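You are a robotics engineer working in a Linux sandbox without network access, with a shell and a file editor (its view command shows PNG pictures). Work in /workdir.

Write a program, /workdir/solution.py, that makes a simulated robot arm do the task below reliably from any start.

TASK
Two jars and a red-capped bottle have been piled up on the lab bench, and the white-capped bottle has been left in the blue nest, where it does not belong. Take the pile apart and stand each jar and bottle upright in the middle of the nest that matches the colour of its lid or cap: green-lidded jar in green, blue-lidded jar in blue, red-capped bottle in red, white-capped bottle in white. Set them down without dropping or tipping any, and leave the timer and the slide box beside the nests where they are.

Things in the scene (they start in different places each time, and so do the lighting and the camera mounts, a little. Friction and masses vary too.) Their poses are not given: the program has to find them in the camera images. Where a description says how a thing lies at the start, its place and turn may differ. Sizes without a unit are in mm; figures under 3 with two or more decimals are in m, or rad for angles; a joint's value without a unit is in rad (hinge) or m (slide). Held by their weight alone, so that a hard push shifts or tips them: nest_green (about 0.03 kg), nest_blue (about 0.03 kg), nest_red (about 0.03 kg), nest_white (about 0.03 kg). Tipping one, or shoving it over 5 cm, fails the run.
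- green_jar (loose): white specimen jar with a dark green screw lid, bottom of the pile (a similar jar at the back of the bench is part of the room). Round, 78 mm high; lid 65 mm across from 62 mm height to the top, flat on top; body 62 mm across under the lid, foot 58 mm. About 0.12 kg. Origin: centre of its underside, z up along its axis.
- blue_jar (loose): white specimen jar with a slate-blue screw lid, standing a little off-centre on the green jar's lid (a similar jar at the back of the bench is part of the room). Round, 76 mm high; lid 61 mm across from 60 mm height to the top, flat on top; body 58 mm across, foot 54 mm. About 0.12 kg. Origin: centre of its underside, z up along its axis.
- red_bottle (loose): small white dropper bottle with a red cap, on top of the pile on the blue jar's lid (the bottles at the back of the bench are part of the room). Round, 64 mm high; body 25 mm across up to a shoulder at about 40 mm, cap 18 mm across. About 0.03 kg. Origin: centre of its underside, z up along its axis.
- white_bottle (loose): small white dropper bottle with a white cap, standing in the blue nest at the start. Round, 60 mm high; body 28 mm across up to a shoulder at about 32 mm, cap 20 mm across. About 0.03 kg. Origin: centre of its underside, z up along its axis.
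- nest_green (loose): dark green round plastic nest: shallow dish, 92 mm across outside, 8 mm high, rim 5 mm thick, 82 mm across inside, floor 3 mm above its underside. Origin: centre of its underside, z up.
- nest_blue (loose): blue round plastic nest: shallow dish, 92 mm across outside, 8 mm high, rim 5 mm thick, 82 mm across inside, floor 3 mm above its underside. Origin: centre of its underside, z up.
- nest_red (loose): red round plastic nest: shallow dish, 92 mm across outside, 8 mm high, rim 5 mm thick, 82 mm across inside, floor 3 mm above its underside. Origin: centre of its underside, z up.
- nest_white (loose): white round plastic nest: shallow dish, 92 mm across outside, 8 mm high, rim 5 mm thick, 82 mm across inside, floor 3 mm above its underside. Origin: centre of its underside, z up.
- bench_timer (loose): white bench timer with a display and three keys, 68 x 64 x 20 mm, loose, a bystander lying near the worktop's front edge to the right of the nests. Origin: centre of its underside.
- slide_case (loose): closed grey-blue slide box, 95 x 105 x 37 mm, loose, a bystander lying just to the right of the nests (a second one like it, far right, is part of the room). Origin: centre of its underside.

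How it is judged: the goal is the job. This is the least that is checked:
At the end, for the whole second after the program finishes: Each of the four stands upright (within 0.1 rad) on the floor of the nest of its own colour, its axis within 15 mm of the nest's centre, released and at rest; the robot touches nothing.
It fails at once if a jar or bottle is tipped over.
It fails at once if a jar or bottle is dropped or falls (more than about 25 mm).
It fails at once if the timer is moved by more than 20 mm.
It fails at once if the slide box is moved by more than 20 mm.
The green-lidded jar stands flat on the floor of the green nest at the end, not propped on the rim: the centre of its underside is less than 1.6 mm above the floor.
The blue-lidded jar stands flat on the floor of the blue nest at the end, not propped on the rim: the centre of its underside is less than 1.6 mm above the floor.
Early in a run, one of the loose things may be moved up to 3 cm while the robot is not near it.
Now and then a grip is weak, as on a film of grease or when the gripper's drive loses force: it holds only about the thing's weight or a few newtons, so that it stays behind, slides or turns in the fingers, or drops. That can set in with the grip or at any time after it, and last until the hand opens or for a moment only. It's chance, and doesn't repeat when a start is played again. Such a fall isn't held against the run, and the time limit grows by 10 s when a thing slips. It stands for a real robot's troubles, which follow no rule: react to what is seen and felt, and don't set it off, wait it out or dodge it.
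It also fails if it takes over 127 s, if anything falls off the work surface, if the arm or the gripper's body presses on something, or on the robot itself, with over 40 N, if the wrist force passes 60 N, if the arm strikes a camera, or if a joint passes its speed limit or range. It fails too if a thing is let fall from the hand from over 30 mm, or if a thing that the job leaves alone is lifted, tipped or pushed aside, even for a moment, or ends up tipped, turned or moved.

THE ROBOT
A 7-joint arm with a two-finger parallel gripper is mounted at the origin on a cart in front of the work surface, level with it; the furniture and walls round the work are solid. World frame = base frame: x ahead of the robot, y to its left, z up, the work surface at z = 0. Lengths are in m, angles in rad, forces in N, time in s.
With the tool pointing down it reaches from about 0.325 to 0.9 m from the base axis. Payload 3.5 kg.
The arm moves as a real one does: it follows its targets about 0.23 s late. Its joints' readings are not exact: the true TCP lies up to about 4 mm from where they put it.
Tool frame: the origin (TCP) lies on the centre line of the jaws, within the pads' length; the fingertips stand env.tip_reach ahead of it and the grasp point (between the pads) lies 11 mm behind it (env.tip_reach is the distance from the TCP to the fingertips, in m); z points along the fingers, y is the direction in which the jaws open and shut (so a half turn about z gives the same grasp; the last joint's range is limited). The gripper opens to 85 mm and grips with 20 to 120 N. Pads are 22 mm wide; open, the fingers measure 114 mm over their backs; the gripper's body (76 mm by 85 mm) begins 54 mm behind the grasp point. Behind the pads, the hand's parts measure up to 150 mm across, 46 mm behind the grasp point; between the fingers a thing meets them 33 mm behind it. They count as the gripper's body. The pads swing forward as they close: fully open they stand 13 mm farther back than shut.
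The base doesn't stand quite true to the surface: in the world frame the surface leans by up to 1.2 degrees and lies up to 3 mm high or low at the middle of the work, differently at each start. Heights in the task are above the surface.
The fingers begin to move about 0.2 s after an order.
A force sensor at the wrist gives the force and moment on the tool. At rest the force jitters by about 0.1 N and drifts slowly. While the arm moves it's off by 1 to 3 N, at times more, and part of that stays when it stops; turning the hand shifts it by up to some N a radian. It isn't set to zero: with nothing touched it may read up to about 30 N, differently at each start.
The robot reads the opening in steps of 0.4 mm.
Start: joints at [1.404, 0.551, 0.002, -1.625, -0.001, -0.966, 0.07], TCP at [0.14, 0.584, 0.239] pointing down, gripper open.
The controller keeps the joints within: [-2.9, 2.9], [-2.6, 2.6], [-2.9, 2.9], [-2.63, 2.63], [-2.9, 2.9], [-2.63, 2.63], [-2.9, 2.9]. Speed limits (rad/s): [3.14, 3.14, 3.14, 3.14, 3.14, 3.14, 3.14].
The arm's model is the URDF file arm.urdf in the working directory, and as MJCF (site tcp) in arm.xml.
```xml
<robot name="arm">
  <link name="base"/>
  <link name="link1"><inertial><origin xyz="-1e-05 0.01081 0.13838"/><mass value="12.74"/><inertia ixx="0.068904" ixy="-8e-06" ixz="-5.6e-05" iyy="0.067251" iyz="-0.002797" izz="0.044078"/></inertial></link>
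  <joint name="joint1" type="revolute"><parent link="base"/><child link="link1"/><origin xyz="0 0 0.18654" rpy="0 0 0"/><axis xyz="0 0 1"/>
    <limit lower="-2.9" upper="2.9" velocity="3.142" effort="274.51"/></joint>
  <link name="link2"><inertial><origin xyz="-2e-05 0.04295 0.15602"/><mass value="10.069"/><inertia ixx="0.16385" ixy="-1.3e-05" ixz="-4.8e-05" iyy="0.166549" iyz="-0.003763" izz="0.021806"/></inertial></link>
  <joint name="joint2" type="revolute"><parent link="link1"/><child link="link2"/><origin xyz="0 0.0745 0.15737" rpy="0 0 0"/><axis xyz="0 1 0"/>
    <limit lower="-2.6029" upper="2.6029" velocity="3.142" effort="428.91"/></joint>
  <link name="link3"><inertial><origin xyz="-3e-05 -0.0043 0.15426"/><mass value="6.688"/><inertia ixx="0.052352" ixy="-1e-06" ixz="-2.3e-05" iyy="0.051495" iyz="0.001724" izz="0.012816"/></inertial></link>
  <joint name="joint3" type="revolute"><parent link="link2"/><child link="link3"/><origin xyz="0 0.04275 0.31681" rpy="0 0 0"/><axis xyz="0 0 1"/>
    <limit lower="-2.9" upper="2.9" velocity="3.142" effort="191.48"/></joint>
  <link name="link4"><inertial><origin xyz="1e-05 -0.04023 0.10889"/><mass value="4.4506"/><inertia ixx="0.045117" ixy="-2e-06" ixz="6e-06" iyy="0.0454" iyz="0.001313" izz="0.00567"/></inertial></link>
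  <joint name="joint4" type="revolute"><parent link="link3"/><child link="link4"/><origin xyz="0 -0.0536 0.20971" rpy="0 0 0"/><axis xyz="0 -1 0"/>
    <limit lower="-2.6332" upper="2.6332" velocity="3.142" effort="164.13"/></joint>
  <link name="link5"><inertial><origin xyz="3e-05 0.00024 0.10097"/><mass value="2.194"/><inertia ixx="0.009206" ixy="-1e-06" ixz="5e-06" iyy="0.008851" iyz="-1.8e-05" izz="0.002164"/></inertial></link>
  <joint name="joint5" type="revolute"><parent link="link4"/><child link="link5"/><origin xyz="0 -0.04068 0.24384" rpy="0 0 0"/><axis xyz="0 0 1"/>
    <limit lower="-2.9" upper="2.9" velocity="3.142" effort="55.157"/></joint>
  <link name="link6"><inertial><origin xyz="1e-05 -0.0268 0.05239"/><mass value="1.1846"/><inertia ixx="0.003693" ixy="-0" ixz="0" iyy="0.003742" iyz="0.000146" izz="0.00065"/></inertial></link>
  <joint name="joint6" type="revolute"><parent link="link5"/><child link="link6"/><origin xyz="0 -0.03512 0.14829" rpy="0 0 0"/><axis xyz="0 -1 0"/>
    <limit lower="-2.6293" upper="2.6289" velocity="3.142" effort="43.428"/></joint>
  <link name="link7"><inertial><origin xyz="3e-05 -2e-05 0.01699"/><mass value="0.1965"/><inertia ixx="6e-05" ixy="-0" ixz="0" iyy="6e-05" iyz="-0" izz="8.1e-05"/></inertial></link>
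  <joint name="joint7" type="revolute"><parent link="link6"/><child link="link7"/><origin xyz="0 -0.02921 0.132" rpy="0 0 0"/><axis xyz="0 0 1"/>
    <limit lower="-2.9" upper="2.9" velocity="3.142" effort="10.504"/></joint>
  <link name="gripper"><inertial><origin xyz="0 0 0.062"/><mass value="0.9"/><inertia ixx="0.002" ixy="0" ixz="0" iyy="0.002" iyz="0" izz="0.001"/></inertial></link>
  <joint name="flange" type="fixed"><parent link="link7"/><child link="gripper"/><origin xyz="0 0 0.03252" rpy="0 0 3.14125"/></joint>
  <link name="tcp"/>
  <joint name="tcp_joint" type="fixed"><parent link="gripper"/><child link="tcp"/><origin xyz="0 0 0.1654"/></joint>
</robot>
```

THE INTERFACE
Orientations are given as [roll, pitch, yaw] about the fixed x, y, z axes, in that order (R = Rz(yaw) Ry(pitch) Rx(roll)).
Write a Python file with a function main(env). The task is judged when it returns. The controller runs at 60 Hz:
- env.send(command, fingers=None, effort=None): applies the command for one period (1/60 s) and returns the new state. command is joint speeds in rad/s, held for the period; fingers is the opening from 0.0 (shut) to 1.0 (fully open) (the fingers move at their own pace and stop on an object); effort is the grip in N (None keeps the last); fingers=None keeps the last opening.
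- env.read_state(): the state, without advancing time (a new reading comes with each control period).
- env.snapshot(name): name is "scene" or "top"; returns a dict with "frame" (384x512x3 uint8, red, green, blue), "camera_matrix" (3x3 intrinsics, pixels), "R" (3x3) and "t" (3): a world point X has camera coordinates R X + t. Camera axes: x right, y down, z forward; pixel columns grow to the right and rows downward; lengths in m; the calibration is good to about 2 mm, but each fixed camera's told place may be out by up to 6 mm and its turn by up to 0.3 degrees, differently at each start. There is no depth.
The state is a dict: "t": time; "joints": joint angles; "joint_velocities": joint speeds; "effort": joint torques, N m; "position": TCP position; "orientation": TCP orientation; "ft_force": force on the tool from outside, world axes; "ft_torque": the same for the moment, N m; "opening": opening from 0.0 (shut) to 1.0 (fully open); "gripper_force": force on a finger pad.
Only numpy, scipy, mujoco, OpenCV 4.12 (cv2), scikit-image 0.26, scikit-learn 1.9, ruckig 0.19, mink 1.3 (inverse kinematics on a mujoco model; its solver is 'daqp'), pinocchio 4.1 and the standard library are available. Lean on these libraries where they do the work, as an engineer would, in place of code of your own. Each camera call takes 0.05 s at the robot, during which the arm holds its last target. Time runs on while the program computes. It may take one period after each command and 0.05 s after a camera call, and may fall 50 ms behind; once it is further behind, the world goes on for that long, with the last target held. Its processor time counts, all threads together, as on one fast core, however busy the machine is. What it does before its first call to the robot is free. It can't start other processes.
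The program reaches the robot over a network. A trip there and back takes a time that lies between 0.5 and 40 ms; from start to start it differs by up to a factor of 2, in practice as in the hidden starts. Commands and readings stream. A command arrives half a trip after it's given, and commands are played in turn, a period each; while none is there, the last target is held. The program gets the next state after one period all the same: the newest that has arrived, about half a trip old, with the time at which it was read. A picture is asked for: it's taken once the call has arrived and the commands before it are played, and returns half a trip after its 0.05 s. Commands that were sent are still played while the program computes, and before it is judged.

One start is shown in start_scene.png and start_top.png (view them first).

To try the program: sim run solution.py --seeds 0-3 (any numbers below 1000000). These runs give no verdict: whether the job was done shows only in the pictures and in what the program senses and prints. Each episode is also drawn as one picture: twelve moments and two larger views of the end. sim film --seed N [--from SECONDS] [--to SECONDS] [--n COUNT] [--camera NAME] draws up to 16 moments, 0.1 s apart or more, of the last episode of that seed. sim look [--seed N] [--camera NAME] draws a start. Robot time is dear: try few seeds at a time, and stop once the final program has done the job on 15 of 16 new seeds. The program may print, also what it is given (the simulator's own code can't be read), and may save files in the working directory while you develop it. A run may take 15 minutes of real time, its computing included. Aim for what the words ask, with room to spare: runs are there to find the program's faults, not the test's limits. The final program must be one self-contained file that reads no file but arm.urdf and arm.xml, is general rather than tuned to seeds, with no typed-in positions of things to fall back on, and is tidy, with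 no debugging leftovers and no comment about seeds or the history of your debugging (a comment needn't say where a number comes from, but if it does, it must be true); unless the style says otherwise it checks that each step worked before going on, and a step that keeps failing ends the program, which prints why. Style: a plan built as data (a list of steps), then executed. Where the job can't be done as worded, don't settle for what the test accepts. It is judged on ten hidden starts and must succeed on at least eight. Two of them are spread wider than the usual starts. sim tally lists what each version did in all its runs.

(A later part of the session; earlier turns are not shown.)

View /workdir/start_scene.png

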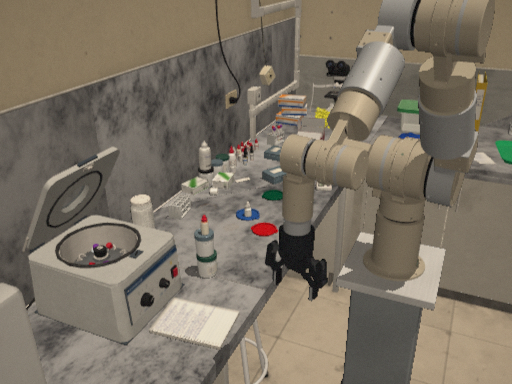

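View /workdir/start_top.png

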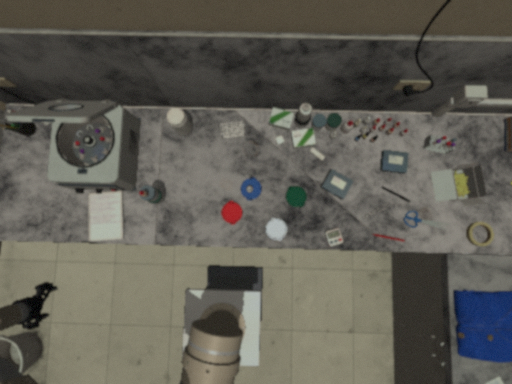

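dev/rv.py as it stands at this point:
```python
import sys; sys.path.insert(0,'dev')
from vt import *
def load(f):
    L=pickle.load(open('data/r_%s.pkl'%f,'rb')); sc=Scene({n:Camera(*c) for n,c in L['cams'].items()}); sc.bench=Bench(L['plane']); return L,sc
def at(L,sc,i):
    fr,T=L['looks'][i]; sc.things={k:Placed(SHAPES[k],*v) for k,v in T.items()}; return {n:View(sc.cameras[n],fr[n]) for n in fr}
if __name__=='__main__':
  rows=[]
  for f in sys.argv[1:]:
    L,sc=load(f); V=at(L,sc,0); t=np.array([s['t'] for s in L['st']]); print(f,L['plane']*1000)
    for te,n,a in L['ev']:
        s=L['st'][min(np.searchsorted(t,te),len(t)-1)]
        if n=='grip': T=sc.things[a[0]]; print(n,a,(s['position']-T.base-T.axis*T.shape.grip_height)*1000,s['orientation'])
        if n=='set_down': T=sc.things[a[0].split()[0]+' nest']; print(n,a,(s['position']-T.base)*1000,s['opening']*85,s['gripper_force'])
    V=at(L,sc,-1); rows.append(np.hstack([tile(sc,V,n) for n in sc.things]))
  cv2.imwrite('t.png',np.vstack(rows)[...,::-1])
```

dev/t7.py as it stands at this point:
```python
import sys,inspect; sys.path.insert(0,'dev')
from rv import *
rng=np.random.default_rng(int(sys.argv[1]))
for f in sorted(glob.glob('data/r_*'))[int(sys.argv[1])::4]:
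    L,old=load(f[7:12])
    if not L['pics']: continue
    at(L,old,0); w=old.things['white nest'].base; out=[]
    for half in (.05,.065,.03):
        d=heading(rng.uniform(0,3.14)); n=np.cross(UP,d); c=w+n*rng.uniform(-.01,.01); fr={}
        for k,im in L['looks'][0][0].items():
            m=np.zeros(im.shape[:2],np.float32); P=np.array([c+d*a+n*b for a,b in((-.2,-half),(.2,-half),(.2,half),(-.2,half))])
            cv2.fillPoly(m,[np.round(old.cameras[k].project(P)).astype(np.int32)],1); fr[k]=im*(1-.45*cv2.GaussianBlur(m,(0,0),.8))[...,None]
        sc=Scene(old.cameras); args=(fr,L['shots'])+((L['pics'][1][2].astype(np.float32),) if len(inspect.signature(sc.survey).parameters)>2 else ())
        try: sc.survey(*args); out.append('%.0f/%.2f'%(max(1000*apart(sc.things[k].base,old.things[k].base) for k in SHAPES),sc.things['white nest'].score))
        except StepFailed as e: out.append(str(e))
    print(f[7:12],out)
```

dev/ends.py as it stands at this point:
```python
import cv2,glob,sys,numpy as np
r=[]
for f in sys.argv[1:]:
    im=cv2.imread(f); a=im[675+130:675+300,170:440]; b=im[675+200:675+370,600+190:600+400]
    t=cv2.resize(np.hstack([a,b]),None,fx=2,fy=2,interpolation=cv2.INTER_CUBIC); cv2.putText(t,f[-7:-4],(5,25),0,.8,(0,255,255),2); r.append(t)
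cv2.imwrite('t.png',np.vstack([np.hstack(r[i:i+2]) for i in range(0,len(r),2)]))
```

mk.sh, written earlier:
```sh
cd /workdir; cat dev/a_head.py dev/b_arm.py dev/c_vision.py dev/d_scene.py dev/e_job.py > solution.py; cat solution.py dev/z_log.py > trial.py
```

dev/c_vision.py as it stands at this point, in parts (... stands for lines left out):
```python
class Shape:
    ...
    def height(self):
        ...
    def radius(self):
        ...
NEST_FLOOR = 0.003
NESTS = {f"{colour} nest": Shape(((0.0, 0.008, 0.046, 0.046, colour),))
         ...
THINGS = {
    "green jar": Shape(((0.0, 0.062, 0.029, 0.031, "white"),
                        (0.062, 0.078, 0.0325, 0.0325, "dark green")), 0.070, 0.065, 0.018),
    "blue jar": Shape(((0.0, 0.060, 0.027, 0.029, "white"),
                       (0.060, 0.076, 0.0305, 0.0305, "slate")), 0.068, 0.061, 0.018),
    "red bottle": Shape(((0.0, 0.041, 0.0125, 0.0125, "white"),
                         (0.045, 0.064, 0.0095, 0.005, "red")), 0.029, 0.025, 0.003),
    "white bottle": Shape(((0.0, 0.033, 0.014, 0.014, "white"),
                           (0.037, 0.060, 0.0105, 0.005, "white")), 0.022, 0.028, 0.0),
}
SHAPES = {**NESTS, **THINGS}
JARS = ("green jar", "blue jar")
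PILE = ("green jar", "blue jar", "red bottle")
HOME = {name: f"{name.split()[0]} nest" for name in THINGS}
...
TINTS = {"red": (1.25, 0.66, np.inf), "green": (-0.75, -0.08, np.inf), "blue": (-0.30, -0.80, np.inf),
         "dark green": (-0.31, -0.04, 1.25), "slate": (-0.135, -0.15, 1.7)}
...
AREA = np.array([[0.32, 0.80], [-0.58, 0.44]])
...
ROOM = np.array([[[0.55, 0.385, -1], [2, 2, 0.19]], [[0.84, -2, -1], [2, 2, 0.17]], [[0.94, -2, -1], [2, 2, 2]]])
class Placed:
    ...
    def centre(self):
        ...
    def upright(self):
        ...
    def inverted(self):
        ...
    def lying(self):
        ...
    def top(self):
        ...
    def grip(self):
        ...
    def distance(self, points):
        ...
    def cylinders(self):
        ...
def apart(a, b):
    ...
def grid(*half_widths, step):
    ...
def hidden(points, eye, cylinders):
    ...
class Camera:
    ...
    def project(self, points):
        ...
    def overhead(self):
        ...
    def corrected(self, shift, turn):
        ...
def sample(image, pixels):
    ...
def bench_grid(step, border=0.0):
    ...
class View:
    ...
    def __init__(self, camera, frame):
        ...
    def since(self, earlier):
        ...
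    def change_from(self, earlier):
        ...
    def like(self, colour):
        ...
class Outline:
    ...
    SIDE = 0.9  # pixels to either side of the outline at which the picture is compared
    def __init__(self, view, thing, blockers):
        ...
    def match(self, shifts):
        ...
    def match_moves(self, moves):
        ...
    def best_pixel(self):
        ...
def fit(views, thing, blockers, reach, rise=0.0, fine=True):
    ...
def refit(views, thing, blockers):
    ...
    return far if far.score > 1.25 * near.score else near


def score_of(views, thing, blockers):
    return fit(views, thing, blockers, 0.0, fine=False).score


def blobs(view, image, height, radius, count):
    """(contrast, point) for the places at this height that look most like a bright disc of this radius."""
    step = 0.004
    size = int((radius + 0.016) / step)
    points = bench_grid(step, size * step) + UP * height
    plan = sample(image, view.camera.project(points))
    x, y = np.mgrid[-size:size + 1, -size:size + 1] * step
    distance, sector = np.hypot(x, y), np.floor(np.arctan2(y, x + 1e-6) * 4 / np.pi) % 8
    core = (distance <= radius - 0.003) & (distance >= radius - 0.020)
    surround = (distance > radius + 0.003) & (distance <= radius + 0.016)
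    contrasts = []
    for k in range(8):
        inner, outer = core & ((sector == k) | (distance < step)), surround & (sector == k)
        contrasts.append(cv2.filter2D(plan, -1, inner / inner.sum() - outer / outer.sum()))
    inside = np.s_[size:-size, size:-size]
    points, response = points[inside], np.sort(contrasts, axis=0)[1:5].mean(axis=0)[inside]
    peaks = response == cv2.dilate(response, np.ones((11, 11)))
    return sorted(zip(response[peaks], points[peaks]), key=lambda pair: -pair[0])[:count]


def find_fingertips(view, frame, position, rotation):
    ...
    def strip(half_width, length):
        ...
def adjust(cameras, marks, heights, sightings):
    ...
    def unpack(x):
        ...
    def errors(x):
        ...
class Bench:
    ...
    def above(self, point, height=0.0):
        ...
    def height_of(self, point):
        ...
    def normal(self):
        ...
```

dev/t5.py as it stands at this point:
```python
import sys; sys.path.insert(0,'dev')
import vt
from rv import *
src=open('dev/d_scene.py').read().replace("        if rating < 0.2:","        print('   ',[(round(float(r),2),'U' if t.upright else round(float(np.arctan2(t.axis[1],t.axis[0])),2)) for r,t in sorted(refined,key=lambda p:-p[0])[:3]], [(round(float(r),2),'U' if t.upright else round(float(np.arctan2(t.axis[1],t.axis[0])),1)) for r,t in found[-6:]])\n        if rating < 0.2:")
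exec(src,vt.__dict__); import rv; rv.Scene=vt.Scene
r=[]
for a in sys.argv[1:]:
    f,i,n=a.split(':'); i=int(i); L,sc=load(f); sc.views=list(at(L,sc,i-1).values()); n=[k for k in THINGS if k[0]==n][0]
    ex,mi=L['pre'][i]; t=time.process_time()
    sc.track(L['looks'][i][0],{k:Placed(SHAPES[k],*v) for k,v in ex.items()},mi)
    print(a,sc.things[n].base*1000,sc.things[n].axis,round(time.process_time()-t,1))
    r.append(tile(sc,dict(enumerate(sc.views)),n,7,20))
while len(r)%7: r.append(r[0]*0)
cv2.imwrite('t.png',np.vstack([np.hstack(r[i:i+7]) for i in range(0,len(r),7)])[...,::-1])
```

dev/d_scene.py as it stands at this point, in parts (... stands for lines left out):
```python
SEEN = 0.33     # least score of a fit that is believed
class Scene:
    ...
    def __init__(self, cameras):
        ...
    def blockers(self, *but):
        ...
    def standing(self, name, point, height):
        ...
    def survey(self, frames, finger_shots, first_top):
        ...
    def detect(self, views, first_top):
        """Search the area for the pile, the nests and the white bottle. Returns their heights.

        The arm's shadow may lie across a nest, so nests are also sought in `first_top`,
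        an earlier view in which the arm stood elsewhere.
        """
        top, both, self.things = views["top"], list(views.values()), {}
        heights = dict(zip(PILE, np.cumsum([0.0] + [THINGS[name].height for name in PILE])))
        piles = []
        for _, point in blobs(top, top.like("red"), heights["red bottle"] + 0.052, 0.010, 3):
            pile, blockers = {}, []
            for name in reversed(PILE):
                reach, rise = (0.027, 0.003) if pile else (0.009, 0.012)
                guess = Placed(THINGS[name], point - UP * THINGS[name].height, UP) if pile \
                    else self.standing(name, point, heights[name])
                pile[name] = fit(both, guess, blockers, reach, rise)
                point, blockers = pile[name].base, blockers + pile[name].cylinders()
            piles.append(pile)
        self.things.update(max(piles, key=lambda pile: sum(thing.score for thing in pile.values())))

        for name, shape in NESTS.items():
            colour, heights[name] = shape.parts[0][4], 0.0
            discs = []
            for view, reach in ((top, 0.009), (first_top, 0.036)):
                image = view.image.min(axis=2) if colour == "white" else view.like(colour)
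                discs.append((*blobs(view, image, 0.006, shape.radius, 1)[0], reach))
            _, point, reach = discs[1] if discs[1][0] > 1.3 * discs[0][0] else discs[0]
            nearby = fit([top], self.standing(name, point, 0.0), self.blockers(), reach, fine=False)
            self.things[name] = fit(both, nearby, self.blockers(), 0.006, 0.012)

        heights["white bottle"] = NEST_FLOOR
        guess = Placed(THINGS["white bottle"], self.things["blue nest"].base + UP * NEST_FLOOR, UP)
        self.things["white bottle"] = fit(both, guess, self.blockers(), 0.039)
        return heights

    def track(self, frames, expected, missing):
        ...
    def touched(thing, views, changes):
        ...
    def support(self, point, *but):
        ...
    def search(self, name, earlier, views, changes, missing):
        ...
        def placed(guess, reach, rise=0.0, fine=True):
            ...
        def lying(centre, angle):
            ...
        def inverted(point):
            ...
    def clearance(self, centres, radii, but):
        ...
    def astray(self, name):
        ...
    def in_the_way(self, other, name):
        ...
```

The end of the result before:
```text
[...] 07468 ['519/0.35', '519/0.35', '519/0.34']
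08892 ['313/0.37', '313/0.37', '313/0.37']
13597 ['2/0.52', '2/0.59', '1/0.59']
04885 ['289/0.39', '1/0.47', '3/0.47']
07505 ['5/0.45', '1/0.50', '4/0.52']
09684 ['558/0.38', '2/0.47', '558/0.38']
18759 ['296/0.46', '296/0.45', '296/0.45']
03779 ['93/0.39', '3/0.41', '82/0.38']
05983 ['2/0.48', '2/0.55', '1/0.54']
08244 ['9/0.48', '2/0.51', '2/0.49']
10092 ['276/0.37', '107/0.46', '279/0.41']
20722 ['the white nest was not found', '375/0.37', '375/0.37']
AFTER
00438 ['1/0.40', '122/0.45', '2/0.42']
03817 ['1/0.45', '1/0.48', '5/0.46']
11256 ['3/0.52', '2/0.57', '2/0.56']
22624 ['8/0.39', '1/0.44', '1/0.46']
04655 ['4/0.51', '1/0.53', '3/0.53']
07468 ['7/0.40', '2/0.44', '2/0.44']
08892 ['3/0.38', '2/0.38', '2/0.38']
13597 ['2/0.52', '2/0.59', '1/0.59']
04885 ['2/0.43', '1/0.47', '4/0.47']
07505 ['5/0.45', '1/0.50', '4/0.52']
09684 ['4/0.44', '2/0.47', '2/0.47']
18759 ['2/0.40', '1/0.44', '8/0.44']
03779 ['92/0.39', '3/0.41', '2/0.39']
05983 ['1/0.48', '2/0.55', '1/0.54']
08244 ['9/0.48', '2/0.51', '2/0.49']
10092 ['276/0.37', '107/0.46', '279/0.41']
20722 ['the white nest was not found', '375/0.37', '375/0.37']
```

```bash
cd /workdir; python3 - <<'E'
import sys; sys.path.insert(0,'dev')
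from rv import *
R=[]
for f in sorted(glob.glob('data/r_*')):
    L,sc=load(f[7:12])
    if not L['pics']: continue
    V=at(L,sc,0); w=sc.things['white nest'].base; F=View(sc.cameras['top'],L['pics'][1][2].astype(np.float32))
    print(f[7:12],*[[('%.2f@%.0f'%(r,1000*apart(p,w))) for r,p in blobs(v,v.image.min(axis=2),.006,.046,3)] for v in (V['top'],F)])
    if f[7:12] in('10092','20722','03779'): R.append(np.hstack([np.clip(v.image[100:270,110:400]*140,0,255) for v in (V['top'],F)]))
cv2.imwrite('t.png',cv2.resize(np.vstack(R).astype(np.uint8),None,fx=2.5,fy=2.5)[...,::-1])
E
```

View /workdir/t.png

```text
00438 ['0.24@1', '0.14@439', '0.12@417'] ['0.24@1', '0.14@439', '0.12@410']
03779 ['0.24@1', '0.12@347', '0.11@292'] ['0.24@1', '0.12@347', '0.11@292']
03817 ['0.43@1', '0.13@170', '0.13@247'] ['0.43@1', '0.13@247', '0.13@170']
04655 ['0.69@1', '0.25@286', '0.14@152'] ['0.69@30', '0.25@286', '0.15@152']
04885 ['0.52@4', '0.19@284', '0.14@150'] ['0.49@25', '0.19@287', '0.15@150']
05983 ['0.68@1', '0.22@244', '0.18@224'] ['0.66@14', '0.22@244', '0.18@224']
07468 ['0.37@3', '0.24@524', '0.16@402'] ['0.38@3', '0.24@524', '0.17@402']
07505 ['0.57@4', '0.20@438', '0.15@262'] ['0.56@4', '0.20@438', '0.15@196']
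08244 ['0.71@2', '0.26@442', '0.15@512'] ['0.71@2', '0.26@442', '0.15@512']
08892 ['0.29@2', '0.18@306', '0.11@311'] ['0.30@2', '0.18@306', '0.12@273']
09684 ['0.54@1', '0.22@549', '0.18@438'] ['0.54@15', '0.22@549', '0.18@438']
10092 ['0.23@1', '0.22@271', '0.19@468'] ['0.23@1', '0.21@276', '0.20@468']
11256 ['0.81@3', '0.20@236', '0.18@166'] ['0.79@19', '0.19@237', '0.17@170']
13597 ['0.71@2', '0.23@186', '0.14@154'] ['0.71@2', '0.23@186', '0.14@225']
18759 ['0.48@5', '0.28@291', '0.15@305'] ['0.48@5', '0.22@281', '0.15@305']
20722 ['0.25@2', '0.19@368', '0.13@372'] ['0.25@2', '0.17@368', '0.12@319']
22624 ['0.32@4', '0.22@347', '0.15@385'] ['0.33@4', '0.22@347', '0.15@385']
```

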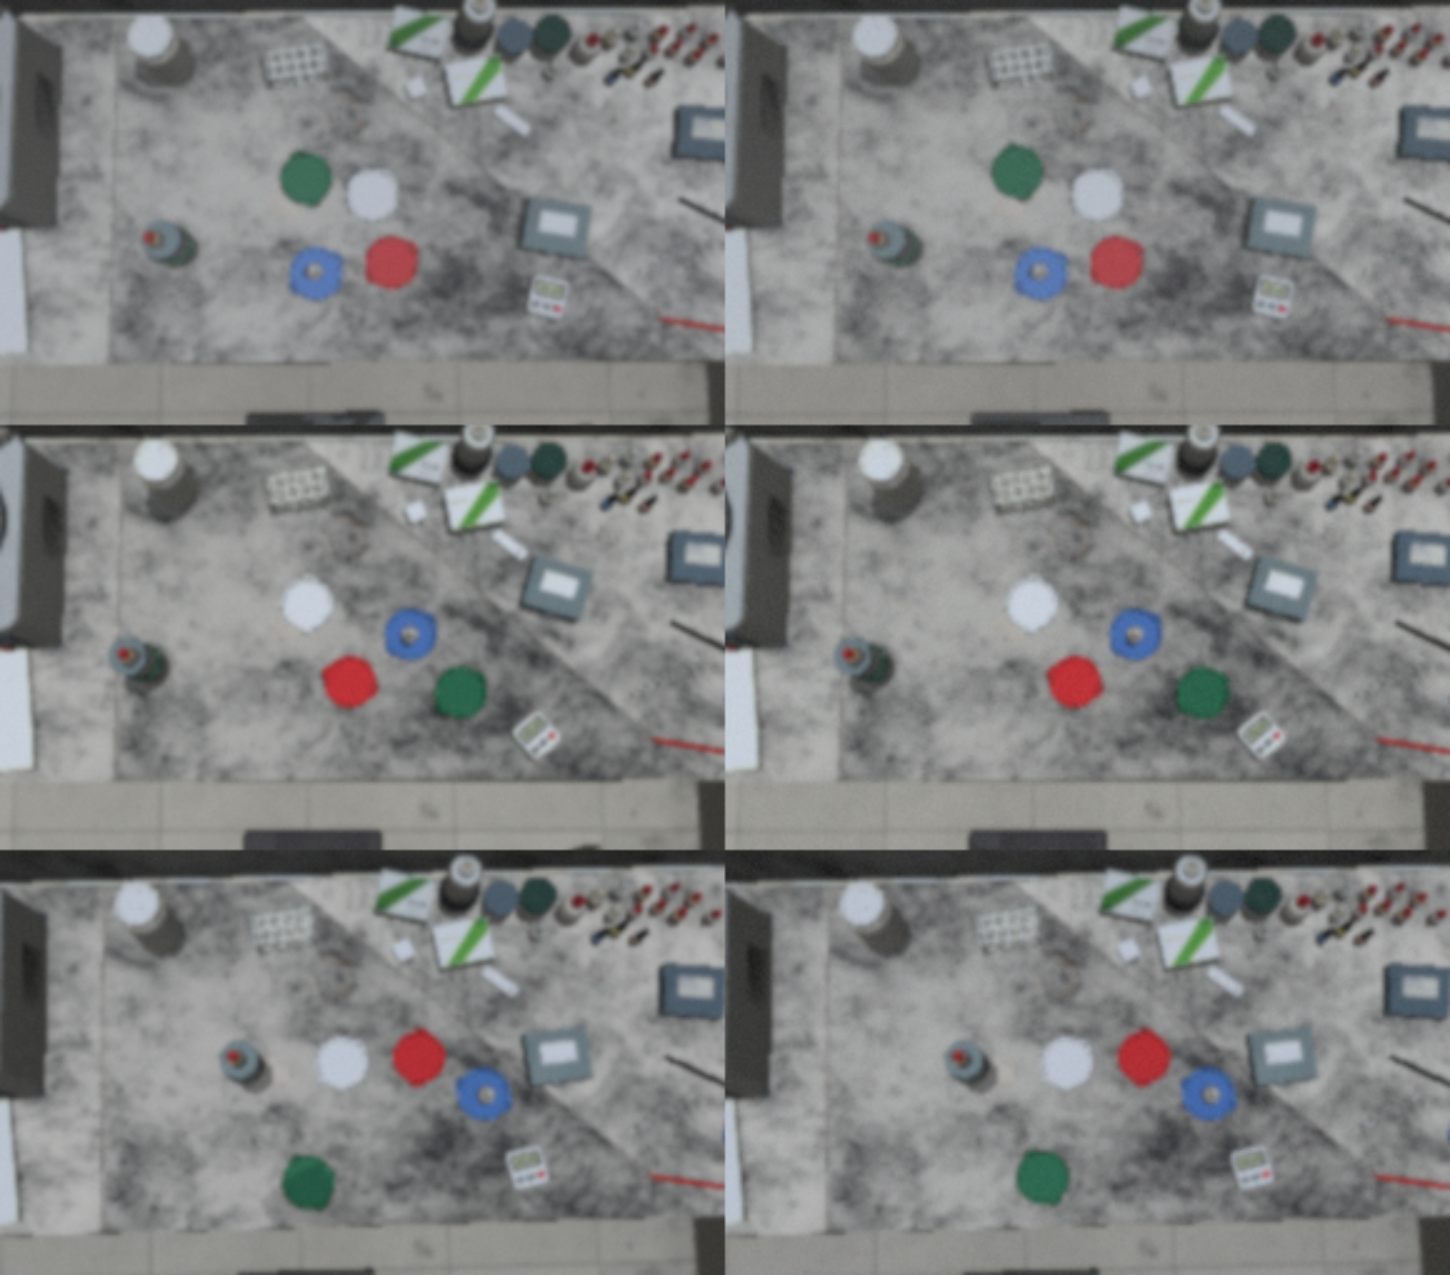

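```bash
cd /workdir; python3 - <<'E'
def rep(a,b):
    global s
    assert a in s,a
    s=s.replace(a,b)
p='dev/c_vision.py'; s=open(p).read()
rep("def blobs(view, image, height, radius, count):","def blobs(view, image, height, radius, count, solid=False):")
rep('''look most like a bright disc of this radius."""''','''look most like a bright disc of this radius.

    A `solid` disc is as bright as the darkest spot in it.
    """''')
rep('''    inside = np.s_[size:-size, size:-size]
    points, response = points[inside], np.sort(contrasts, axis=0)[1:5].mean(axis=0)[inside]
''','''    response = np.sort(contrasts, axis=0)[1:5].mean(axis=0)
    if solid:
        response += cv2.erode(plan, (distance <= radius - 0.009).astype(np.uint8)) - 1
    inside = np.s_[size:-size, size:-size]
    points, response = points[inside], response[inside]
''')
open(p,'w').write(s)
p='dev/d_scene.py'; s=open(p).read()
rep("view.image.min(axis=2) if","view.image.mean(axis=2) if")
rep("shape.radius, 1)[0], reach))",'shape.radius, 1, solid=colour == "white")[0], reach))')
rep("discs[1][0] > 1.3 * discs[0][0]","discs[1][0] > discs[0][0] + 0.1")
open(p,'w').write(s)
E
sh mk.sh; python3 - <<'E'
import sys; sys.path.insert(0,'dev')
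from rv import *
for f in sorted(glob.glob('data/r_*')):
    L,sc=load(f[7:12]); V=at(L,sc,0); w=sc.things['white nest'].base; v=V['top']
    print(f[7:12],[('%.2f@%.0f'%(r,1000*apart(p,w))) for r,p in blobs(v,v.image.mean(axis=2),.006,.046,3,True)],[['%.2f'%r for r,p in blobs(v,v.like(c),.006,.046,2)] for c in('red','green','blue')],[('%.2f@%.0f'%(r,1000*apart(p,sc.things['red bottle'].base))) for r,p in blobs(v,v.like('red'),.206,.01,3)])
E
export OMP_NUM_THREADS=1; for i in 0 1 2 3; do python3 dev/t7.py $i > /tmp/o$i & done; wait; cat /tmp/o[0123]
```

```text
00438 ['0.69@3', '0.27@421', '0.22@177'] [['0.75', '0.01'], ['0.72', '0.07'], ['0.73', '0.21']] ['0.61@1', '0.35@752', '0.27@445']
01508 ['1.12@6', '0.27@443', '0.27@125'] [['0.89', '0.01'], ['0.77', '0.06'], ['0.86', '0.06']] ['0.60@4', '0.36@439', '0.33@380']
02018 ['1.31@5', '0.21@729', '0.19@260'] [['0.89', '0.01'], ['0.81', '0.06'], ['0.83', '0.06']] ['0.67@3', '0.37@146', '0.36@748']
03779 ['0.52@5', '0.19@561', '0.18@260'] [['0.58', '0.00'], ['0.50', '0.07'], ['0.64', '0.07']] ['0.45@2', '0.29@772', '0.21@340']
03817 ['0.79@5', '0.21@620', '0.17@653'] [['0.70', '0.01'], ['0.71', '0.08'], ['0.75', '0.14']] ['0.56@3', '0.35@746', '0.29@293']
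04655 ['1.33@1', '0.19@236', '0.18@688'] [['0.75', '0.01'], ['0.53', '0.07'], ['0.69', '0.05']] ['0.52@2', '0.28@783', '0.23@455']
04885 ['0.98@4', '0.20@698', '0.19@397'] [['0.83', '0.01'], ['0.74', '0.07'], ['0.74', '0.07']] ['0.64@2', '0.37@748', '0.34@242']
05983 ['1.28@4', '0.17@407', '0.16@253'] [['0.74', '0.01'], ['0.55', '0.05'], ['0.65', '0.05']] ['0.53@1', '0.31@891', '0.26@387']
07136 ['1.44@3', '0.20@350', '0.18@202'] [['0.82', '0.01'], ['0.65', '0.08'], ['0.62', '0.07']] ['0.62@4', '0.37@560', '0.34@791']
07468 ['0.82@6', '0.19@108', '0.19@115'] [['0.75', '0.01'], ['0.64', '0.07'], ['0.70', '0.06']] ['0.62@4', '0.33@798', '0.31@395']
07505 ['1.13@4', '0.18@123', '0.17@601'] [['0.78', '0.01'], ['0.54', '0.06'], ['0.67', '0.06']] ['0.49@2', '0.34@773', '0.27@412']
08244 ['1.44@4', '0.20@350', '0.18@147'] [['0.83', '0.01'], ['0.66', '0.08'], ['0.62', '0.07']] ['0.62@3', '0.37@560', '0.33@787']
08760 ['1.38@2', '0.25@551', '0.22@241'] [['0.88', '0.02'], ['0.73', '0.06'], ['0.79', '0.07']] ['0.60@1', '0.38@375', '0.38@693']
08892 ['0.58@4', '0.21@558', '0.19@591'] [['0.66', '0.00'], ['0.54', '0.07'], ['0.63', '0.06']] ['0.43@2', '0.32@701', '0.23@358']
09684 ['1.13@1', '0.19@509', '0.17@155'] [['0.87', '0.02'], ['0.68', '0.07'], ['0.81', '0.07']] ['0.61@4', '0.37@777', '0.31@458']
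10092 ['0.62@5', '0.20@144', '0.20@472'] [['0.86', '0.01'], ['0.77', '0.08'], ['0.81', '0.08']] ['0.63@3', '0.39@826', '0.31@312']
11256 ['1.55@3', '0.20@427', '0.18@674'] [['0.88', '0.01'], ['0.79', '0.09'], ['0.74', '0.08']] ['0.69@1', '0.35@238', '0.33@763']
13597 ['1.30@5', '0.22@351', '0.20@416'] [['0.90', '0.02'], ['0.86', '0.07'], ['0.88', '0.06']] ['0.65@2', '0.41@669', '0.37@157']
18759 ['1.03@5', '0.19@557', '0.19@314'] [['0.89', '0.00'], ['0.74', '0.08'], ['0.74', '0.06']] ['0.61@5', '0.42@859', '0.35@375']
20722 ['0.58@6', '0.23@523', '0.21@83'] [['0.86', '0.01'], ['0.74', '0.07'], ['0.82', '0.09']] ['0.59@2', '0.40@658', '0.33@279']
22624 ['0.93@6', '0.21@157', '0.18@475'] [['0.74', '0.01'], ['0.58', '0.11'], ['0.71', '0.14']] ['0.49@4', '0.29@777', '0.28@322']
00438 ['1/0.40', '8/0.40', '1/0.42']
03817 ['1/0.45', '1/0.48', '5/0.46']
11256 ['3/0.52', '2/0.56', '2/0.56']
22624 ['9/0.39', '1/0.44', '2/0.46']
04655 ['4/0.51', '1/0.53', '3/0.53']
07468 ['8/0.40', '2/0.44', '2/0.44']
08892 ['3/0.38', '2/0.38', '2/0.38']
13597 ['2/0.52', '2/0.59', '1/0.59']
04885 ['2/0.43', '1/0.47', '4/0.47']
07505 ['5/0.45', '1/0.50', '4/0.52']
09684 ['4/0.44', '2/0.47', '2/0.47']
18759 ['2/0.40', '1/0.44', '8/0.44']
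03779 ['2/0.40', '3/0.41', '3/0.40']
05983 ['2/0.49', '2/0.55', '1/0.54']
08244 ['9/0.48', '1/0.51', '2/0.49']
10092 ['6/0.39', '2/0.36', '12/0.36']
20722 ['6/0.41', '3/0.39', '6/0.39']
```

```bash
cd /workdir; awk 'length>120{print FILENAME":"FNR}' solution.py; grep -n -i 'seed\|debug\|pickle' solution.py; python3 -m pyflakes solution.py 2>&1 | head -3; sim run solution.py --seeds 200-207 | grep -v printed
```

```text
seed 200: ran (69.22 s, 0.79 s of it while the program computed)
  peaks (forces smoothed over 0.04 s; joint_speed as a share of its limit): {'wrist_N': 14.89, 'joint_speed': 0.58}
    All four stand in their nests: red bottle 4.0 mm off centre, white bottle 0.2 mm off centre, blue jar 1.6 mm off centre, green jar 2.4 mm off centre
seed 201: ran (69.52 s, 0.78 s of it while the program computed)
  peaks (forces smoothed over 0.04 s; joint_speed as a share of its limit): {'wrist_N': 10.81, 'joint_speed': 0.58}
    All four stand in their nests: red bottle 2.5 mm off centre, white bottle 1.8 mm off centre, blue jar 0.7 mm off centre, green jar 1.1 mm off centre
seed 202: ran (79.53 s, 0.87 s of it while the program computed)
  peaks (forces smoothed over 0.04 s; joint_speed as a share of its limit): {'wrist_N': 15.83, 'joint_speed': 0.57}
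    47.1 s: grip (blue jar) failed: the grip is weak
    All four stand in their nests: red bottle 2.3 mm off centre, white bottle 1.7 mm off centre, blue jar 2.4 mm off centre, green jar 1.1 mm off centre
seed 203: ran (68.33 s, 0.82 s of it while the program computed)
  peaks (forces smoothed over 0.04 s; joint_speed as a share of its limit): {'wrist_N': 15.39, 'joint_speed': 0.57}
    All four stand in their nests: red bottle 1.6 mm off centre, white bottle 1.1 mm off centre, blue jar 1.4 mm off centre, green jar 2.1 mm off centre
seed 204: ran (67.78 s, 0.83 s of it while the program computed)
  peaks (forces smoothed over 0.04 s; joint_speed as a share of its limit): {'wrist_N': 15.28, 'joint_speed': 0.57}
    All four stand in their nests: red bottle 1.0 mm off centre, white bottle 0.3 mm off centre, blue jar 2.3 mm off centre, green jar 2.8 mm off centre
seed 205: ran (71.46 s, 1.02 s of it while the program computed)
  peaks (forces smoothed over 0.04 s; joint_speed as a share of its limit): {'wrist_N': 11.42, 'joint_speed': 0.58}
    All four stand in their nests: red bottle 6.2 mm off centre, white bottle 4.9 mm off centre, blue jar 4.9 mm off centre, green jar 1.6 mm off centre
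seed 206: ran (69.59 s, 0.97 s of it while the program computed)
  peaks (forces smoothed over 0.04 s; joint_speed as a share of its limit): {'wrist_N': 14.25, 'joint_speed': 0.58}
    All four stand in their nests: red bottle 2.5 mm off centre, white bottle 1.1 mm off centre, blue jar 1.7 mm off centre, green jar 1.7 mm off centre
seed 207: ran (68.52 s, 0.84 s of it while the program computed)
  peaks (forces smoothed over 0.04 s; joint_speed as a share of its limit): {'wrist_N': 12.53, 'joint_speed': 0.57}
    All four stand in their nests: red bottle 0.7 mm off centre, white bottle 3.0 mm off centre, blue jar 2.3 mm off centre, green jar 2.0 mm off centre
seed 200 drawn, picture: /workdir/pics/film_61_200.png
seed 201 drawn, picture: /workdir/pics/film_61_201.png
seed 202 drawn, picture: /workdir/pics/film_61_202.png
seed 203 drawn, picture: /workdir/pics/film_61_203.png
seed 204 drawn, picture: /workdir/pics/film_61_204.png
seed 205 drawn, picture: /workdir/pics/film_61_205.png
seed 206 drawn, picture: /workdir/pics/film_61_206.png
seed 207 drawn, picture: /workdir/pics/film_61_207.png
8 run
```

```bash
cd /workdir; sim run solution.py --seeds 208-215 | grep -v 'printed\|drawn'; python3 dev/ends.py pics/film_61_20*.png; cp t.png s.png; python3 dev/ends.py $(ls pics/film_*_20[89].png pics/film_*_21[0-5].png); sim tally solution.py | tail -25
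```

View /workdir/s.png

View /workdir/t.png

```text
seed 208: ran (80.16 s, 0.79 s of it while the program computed)
  peaks (forces smoothed over 0.04 s; joint_speed as a share of its limit): {'wrist_N': 9.34, 'joint_speed': 0.57}
    60.3 s: grip (green jar) failed: the grip is weak
    All four stand in their nests: red bottle 1.0 mm off centre, white bottle 0.4 mm off centre, blue jar 1.7 mm off centre, green jar 3.3 mm off centre
seed 209: ran (67.67 s, 0.83 s of it while the program computed)
  peaks (forces smoothed over 0.04 s; joint_speed as a share of its limit): {'wrist_N': 9.38, 'joint_speed': 0.58}
    All four stand in their nests: red bottle 0.0 mm off centre, white bottle 1.3 mm off centre, blue jar 0.7 mm off centre, green jar 1.7 mm off centre
seed 210: ran (70.17 s, 0.79 s of it while the program computed)
  peaks (forces smoothed over 0.04 s; joint_speed as a share of its limit): {'wrist_N': 14.07, 'joint_speed': 0.57}
    All four stand in their nests: red bottle 2.8 mm off centre, white bottle 0.7 mm off centre, blue jar 3.8 mm off centre, green jar 2.5 mm off centre
seed 211: ran (75.38 s, 0.78 s of it while the program computed)
  peaks (forces smoothed over 0.04 s; joint_speed as a share of its limit): {'wrist_N': 14.76, 'joint_speed': 0.57}
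    57.8 s: grip (green jar) failed: the grip is weak
    All four stand in their nests: red bottle 1.7 mm off centre, white bottle 2.4 mm off centre, blue jar 1.6 mm off centre, green jar 1.6 mm off centre
seed 212: ran (79.49 s, 0.82 s of it while the program computed)
  peaks (forces smoothed over 0.04 s; joint_speed as a share of its limit): {'wrist_N': 15.8, 'joint_speed': 0.58}
    33.4 s: grip (white bottle) failed: the grip is weak
    All four stand in their nests: red bottle 2.1 mm off centre, white bottle 1.9 mm off centre, blue jar 2.4 mm off centre, green jar 4.7 mm off centre
seed 213: ran (70.67 s, 0.72 s of it while the program computed)
  peaks (forces smoothed over 0.04 s; joint_speed as a share of its limit): {'wrist_N': 13.75, 'joint_speed': 0.57}
    All four stand in their nests: red bottle 3.1 mm off centre, white bottle 0.5 mm off centre, blue jar 1.6 mm off centre, green jar 1.7 mm off centre
seed 214: ran (96.89 s, 1.07 s of it while the program computed)
  peaks (forces smoothed over 0.04 s; joint_speed as a share of its limit): {'wrist_N': 10.19, 'joint_speed': 0.58}
    17.8 s: grip (red bottle) failed: the grip is weak
    26.4 s: grip (red bottle) failed: the grip is weak
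    34.9 s: grip (red bottle) failed: the grip is weak
    All four stand in their nests: red bottle 3.1 mm off centre, white bottle 1.1 mm off centre, blue jar 1.4 mm off centre, green jar 3.3 mm off centre
seed 215: ran (69.34 s, 0.67 s of it while the program computed)
  peaks (forces smoothed over 0.04 s; joint_speed as a share of its limit): {'wrist_N': 13.48, 'joint_speed': 0.57}
    All four stand in their nests: red bottle 0.7 mm off centre, white bottle 1.0 mm off centre, blue jar 3.1 mm off centre, green jar 1.7 mm off centre
8 run
versions 1-6: 24 runs
version 7, trial.py: 6 runs, on seeds 3-8; peak wrist force 17 N, highest fall 0 mm, largest shift of a thing to be left alone 0 mm
version 8, inj.py: 2 runs, on seeds 10-11; peak wrist force 12 N, highest fall 158 mm, largest shift of a thing to be left alone 0 mm
version 9, inj.py: 2 runs, on seeds 12-13; peak wrist force 14 N, highest fall 85 mm, largest shift of a thing to be left alone 0 mm
version 10, inj.py: 2 runs, on seeds 14-15; peak wrist force 17 N, highest fall 55 mm, largest shift of a thing to be left alone 0 mm
version 11, inj.py: 1 runs, on seeds 13; peak wrist force 8 N, highest fall 87 mm, largest shift of a thing to be left alone 0 mm
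version 12, inj.py: 2 runs, on seeds 15-16; peak wrist force 15 N, highest fall 64 mm, largest shift of a thing to be left alone 0 mm
version 13, inj.py: 2 runs, on seeds 17-18; peak wrist force 16 N, highest fall 53 mm, largest shift of a thing to be left alone 0 mm
version 14, inj.py: 1 runs, on seeds 13; peak wrist force 8 N, highest fall 84 mm, largest shift of a thing to be left alone 0 mm
version 15, inj.py: 2 runs, on seeds 18-19; peak wrist force 12 N, highest fall 23 mm, largest shift of a thing to be left alone 0 mm
version 16, solution.py: 8 runs, on seeds 100-107; peak wrist force 17 N, highest fall 0 mm, largest shift of a thing to be left alone 0 mm
version 17, trial.py: 1 runs, on seeds 101; peak wrist force 10 N, highest fall 0 mm, largest shift of a thing to be left alone 0 mm
version 18, solution.py as it stands: 16 runs, on seeds 200-215; peak wrist force 16 N, highest fall 0 mm, largest shift of a thing to be left alone 0 mm
```

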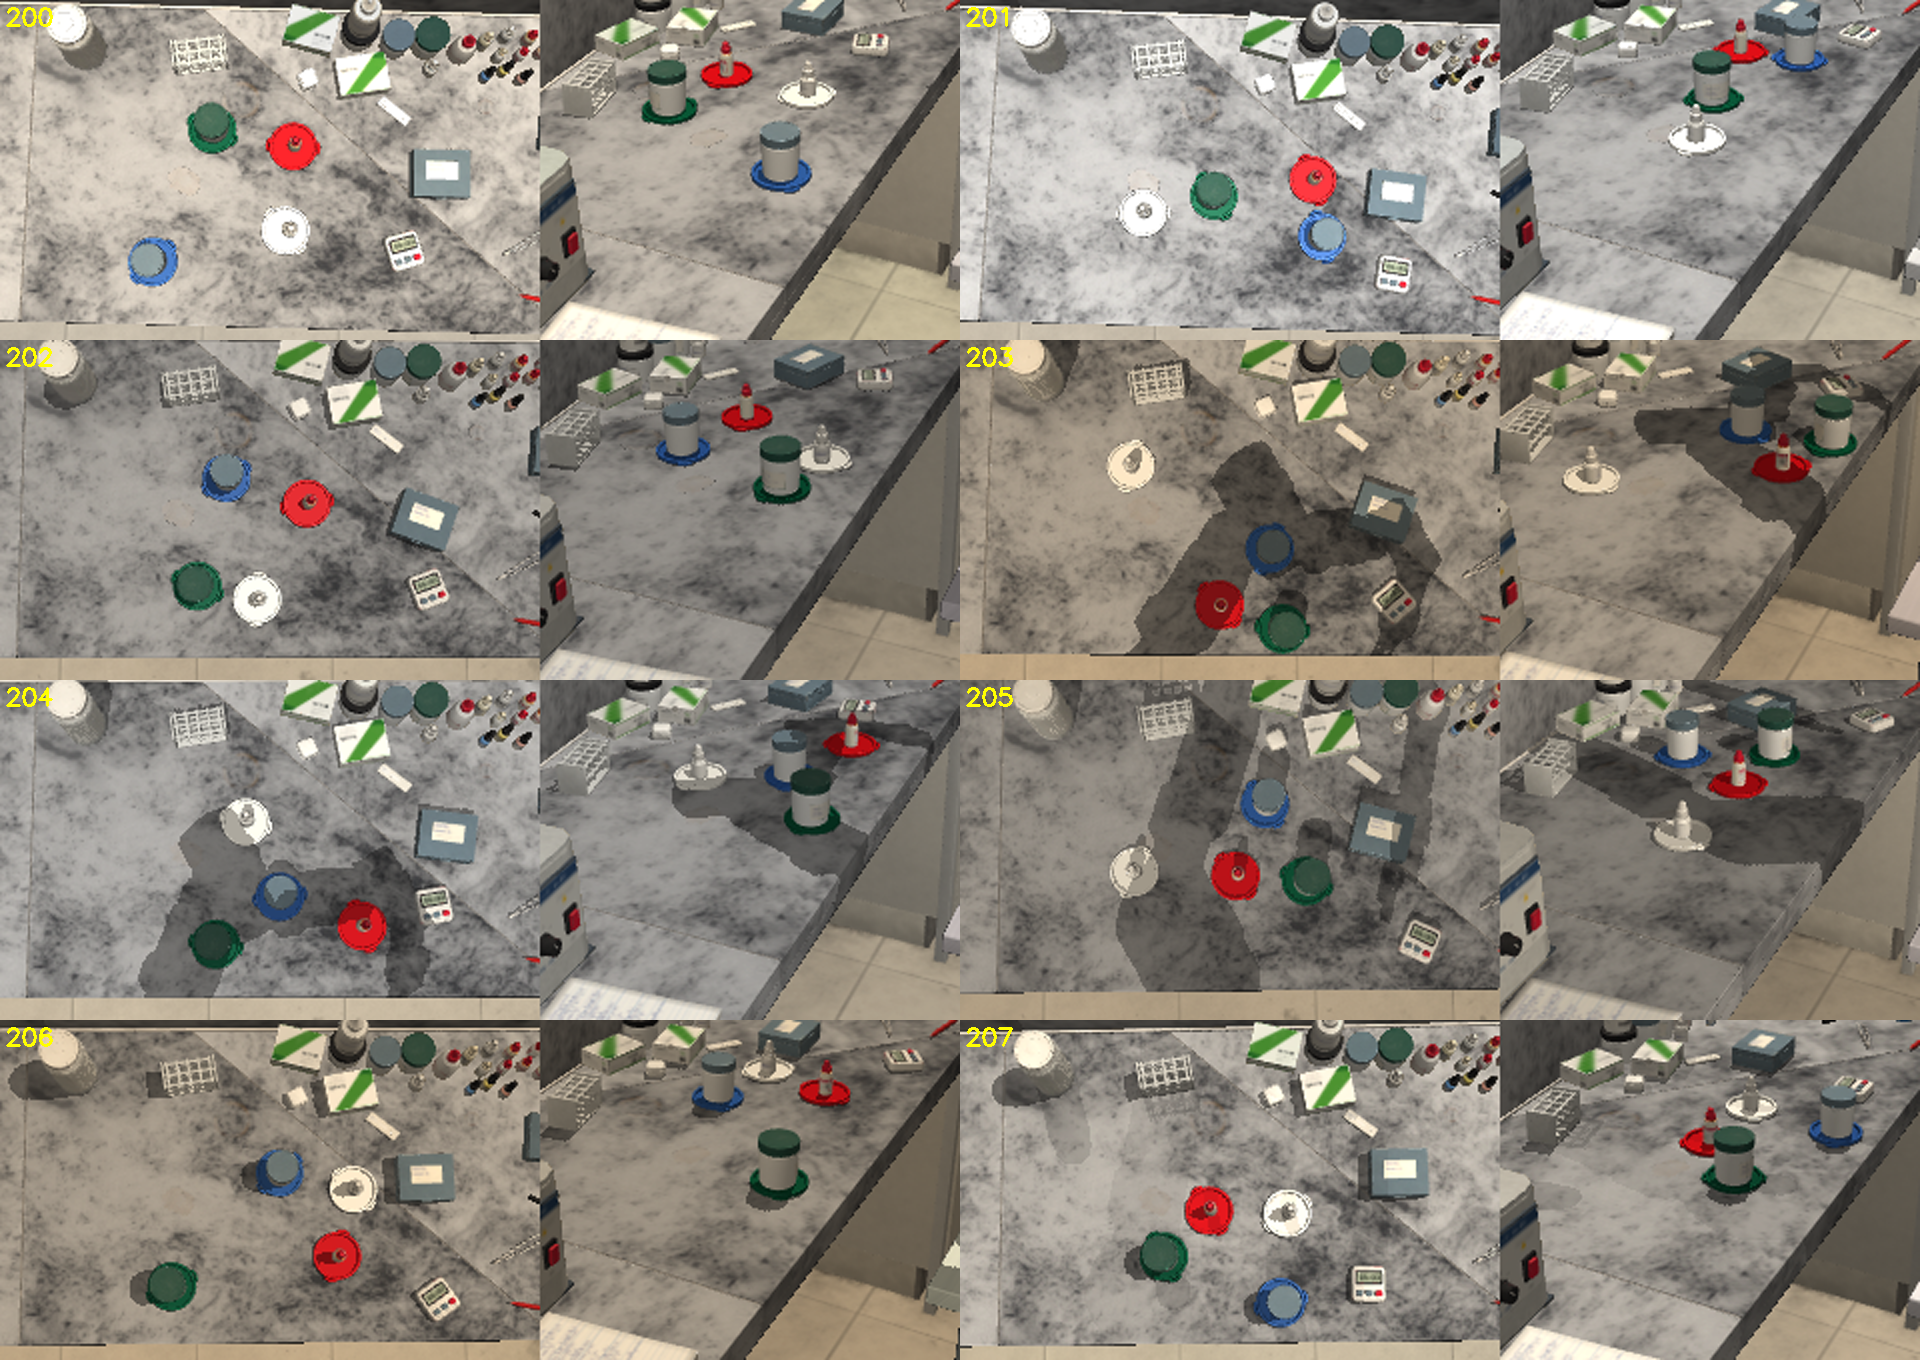

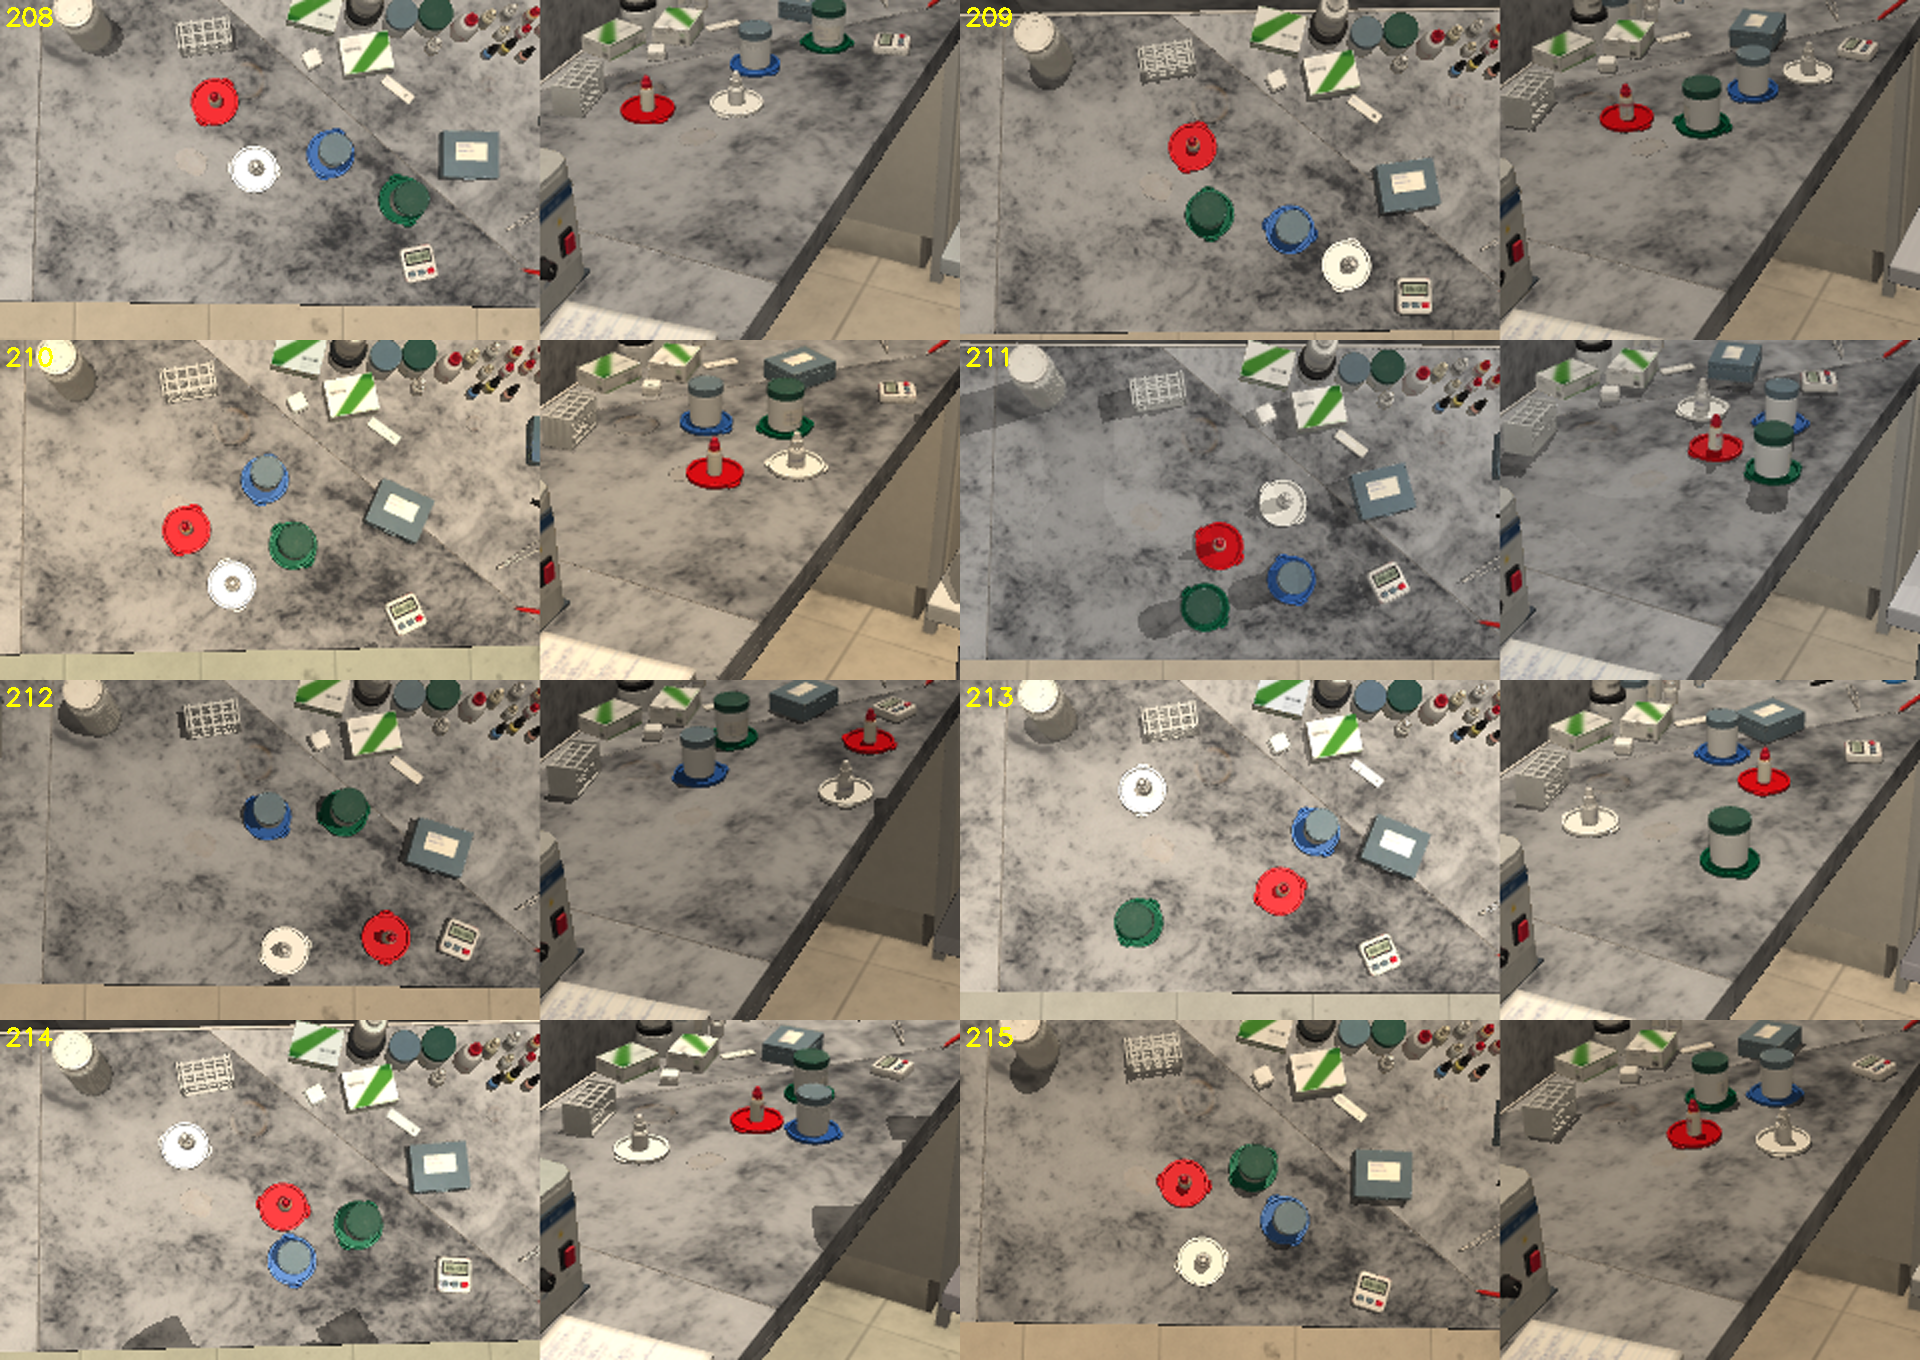

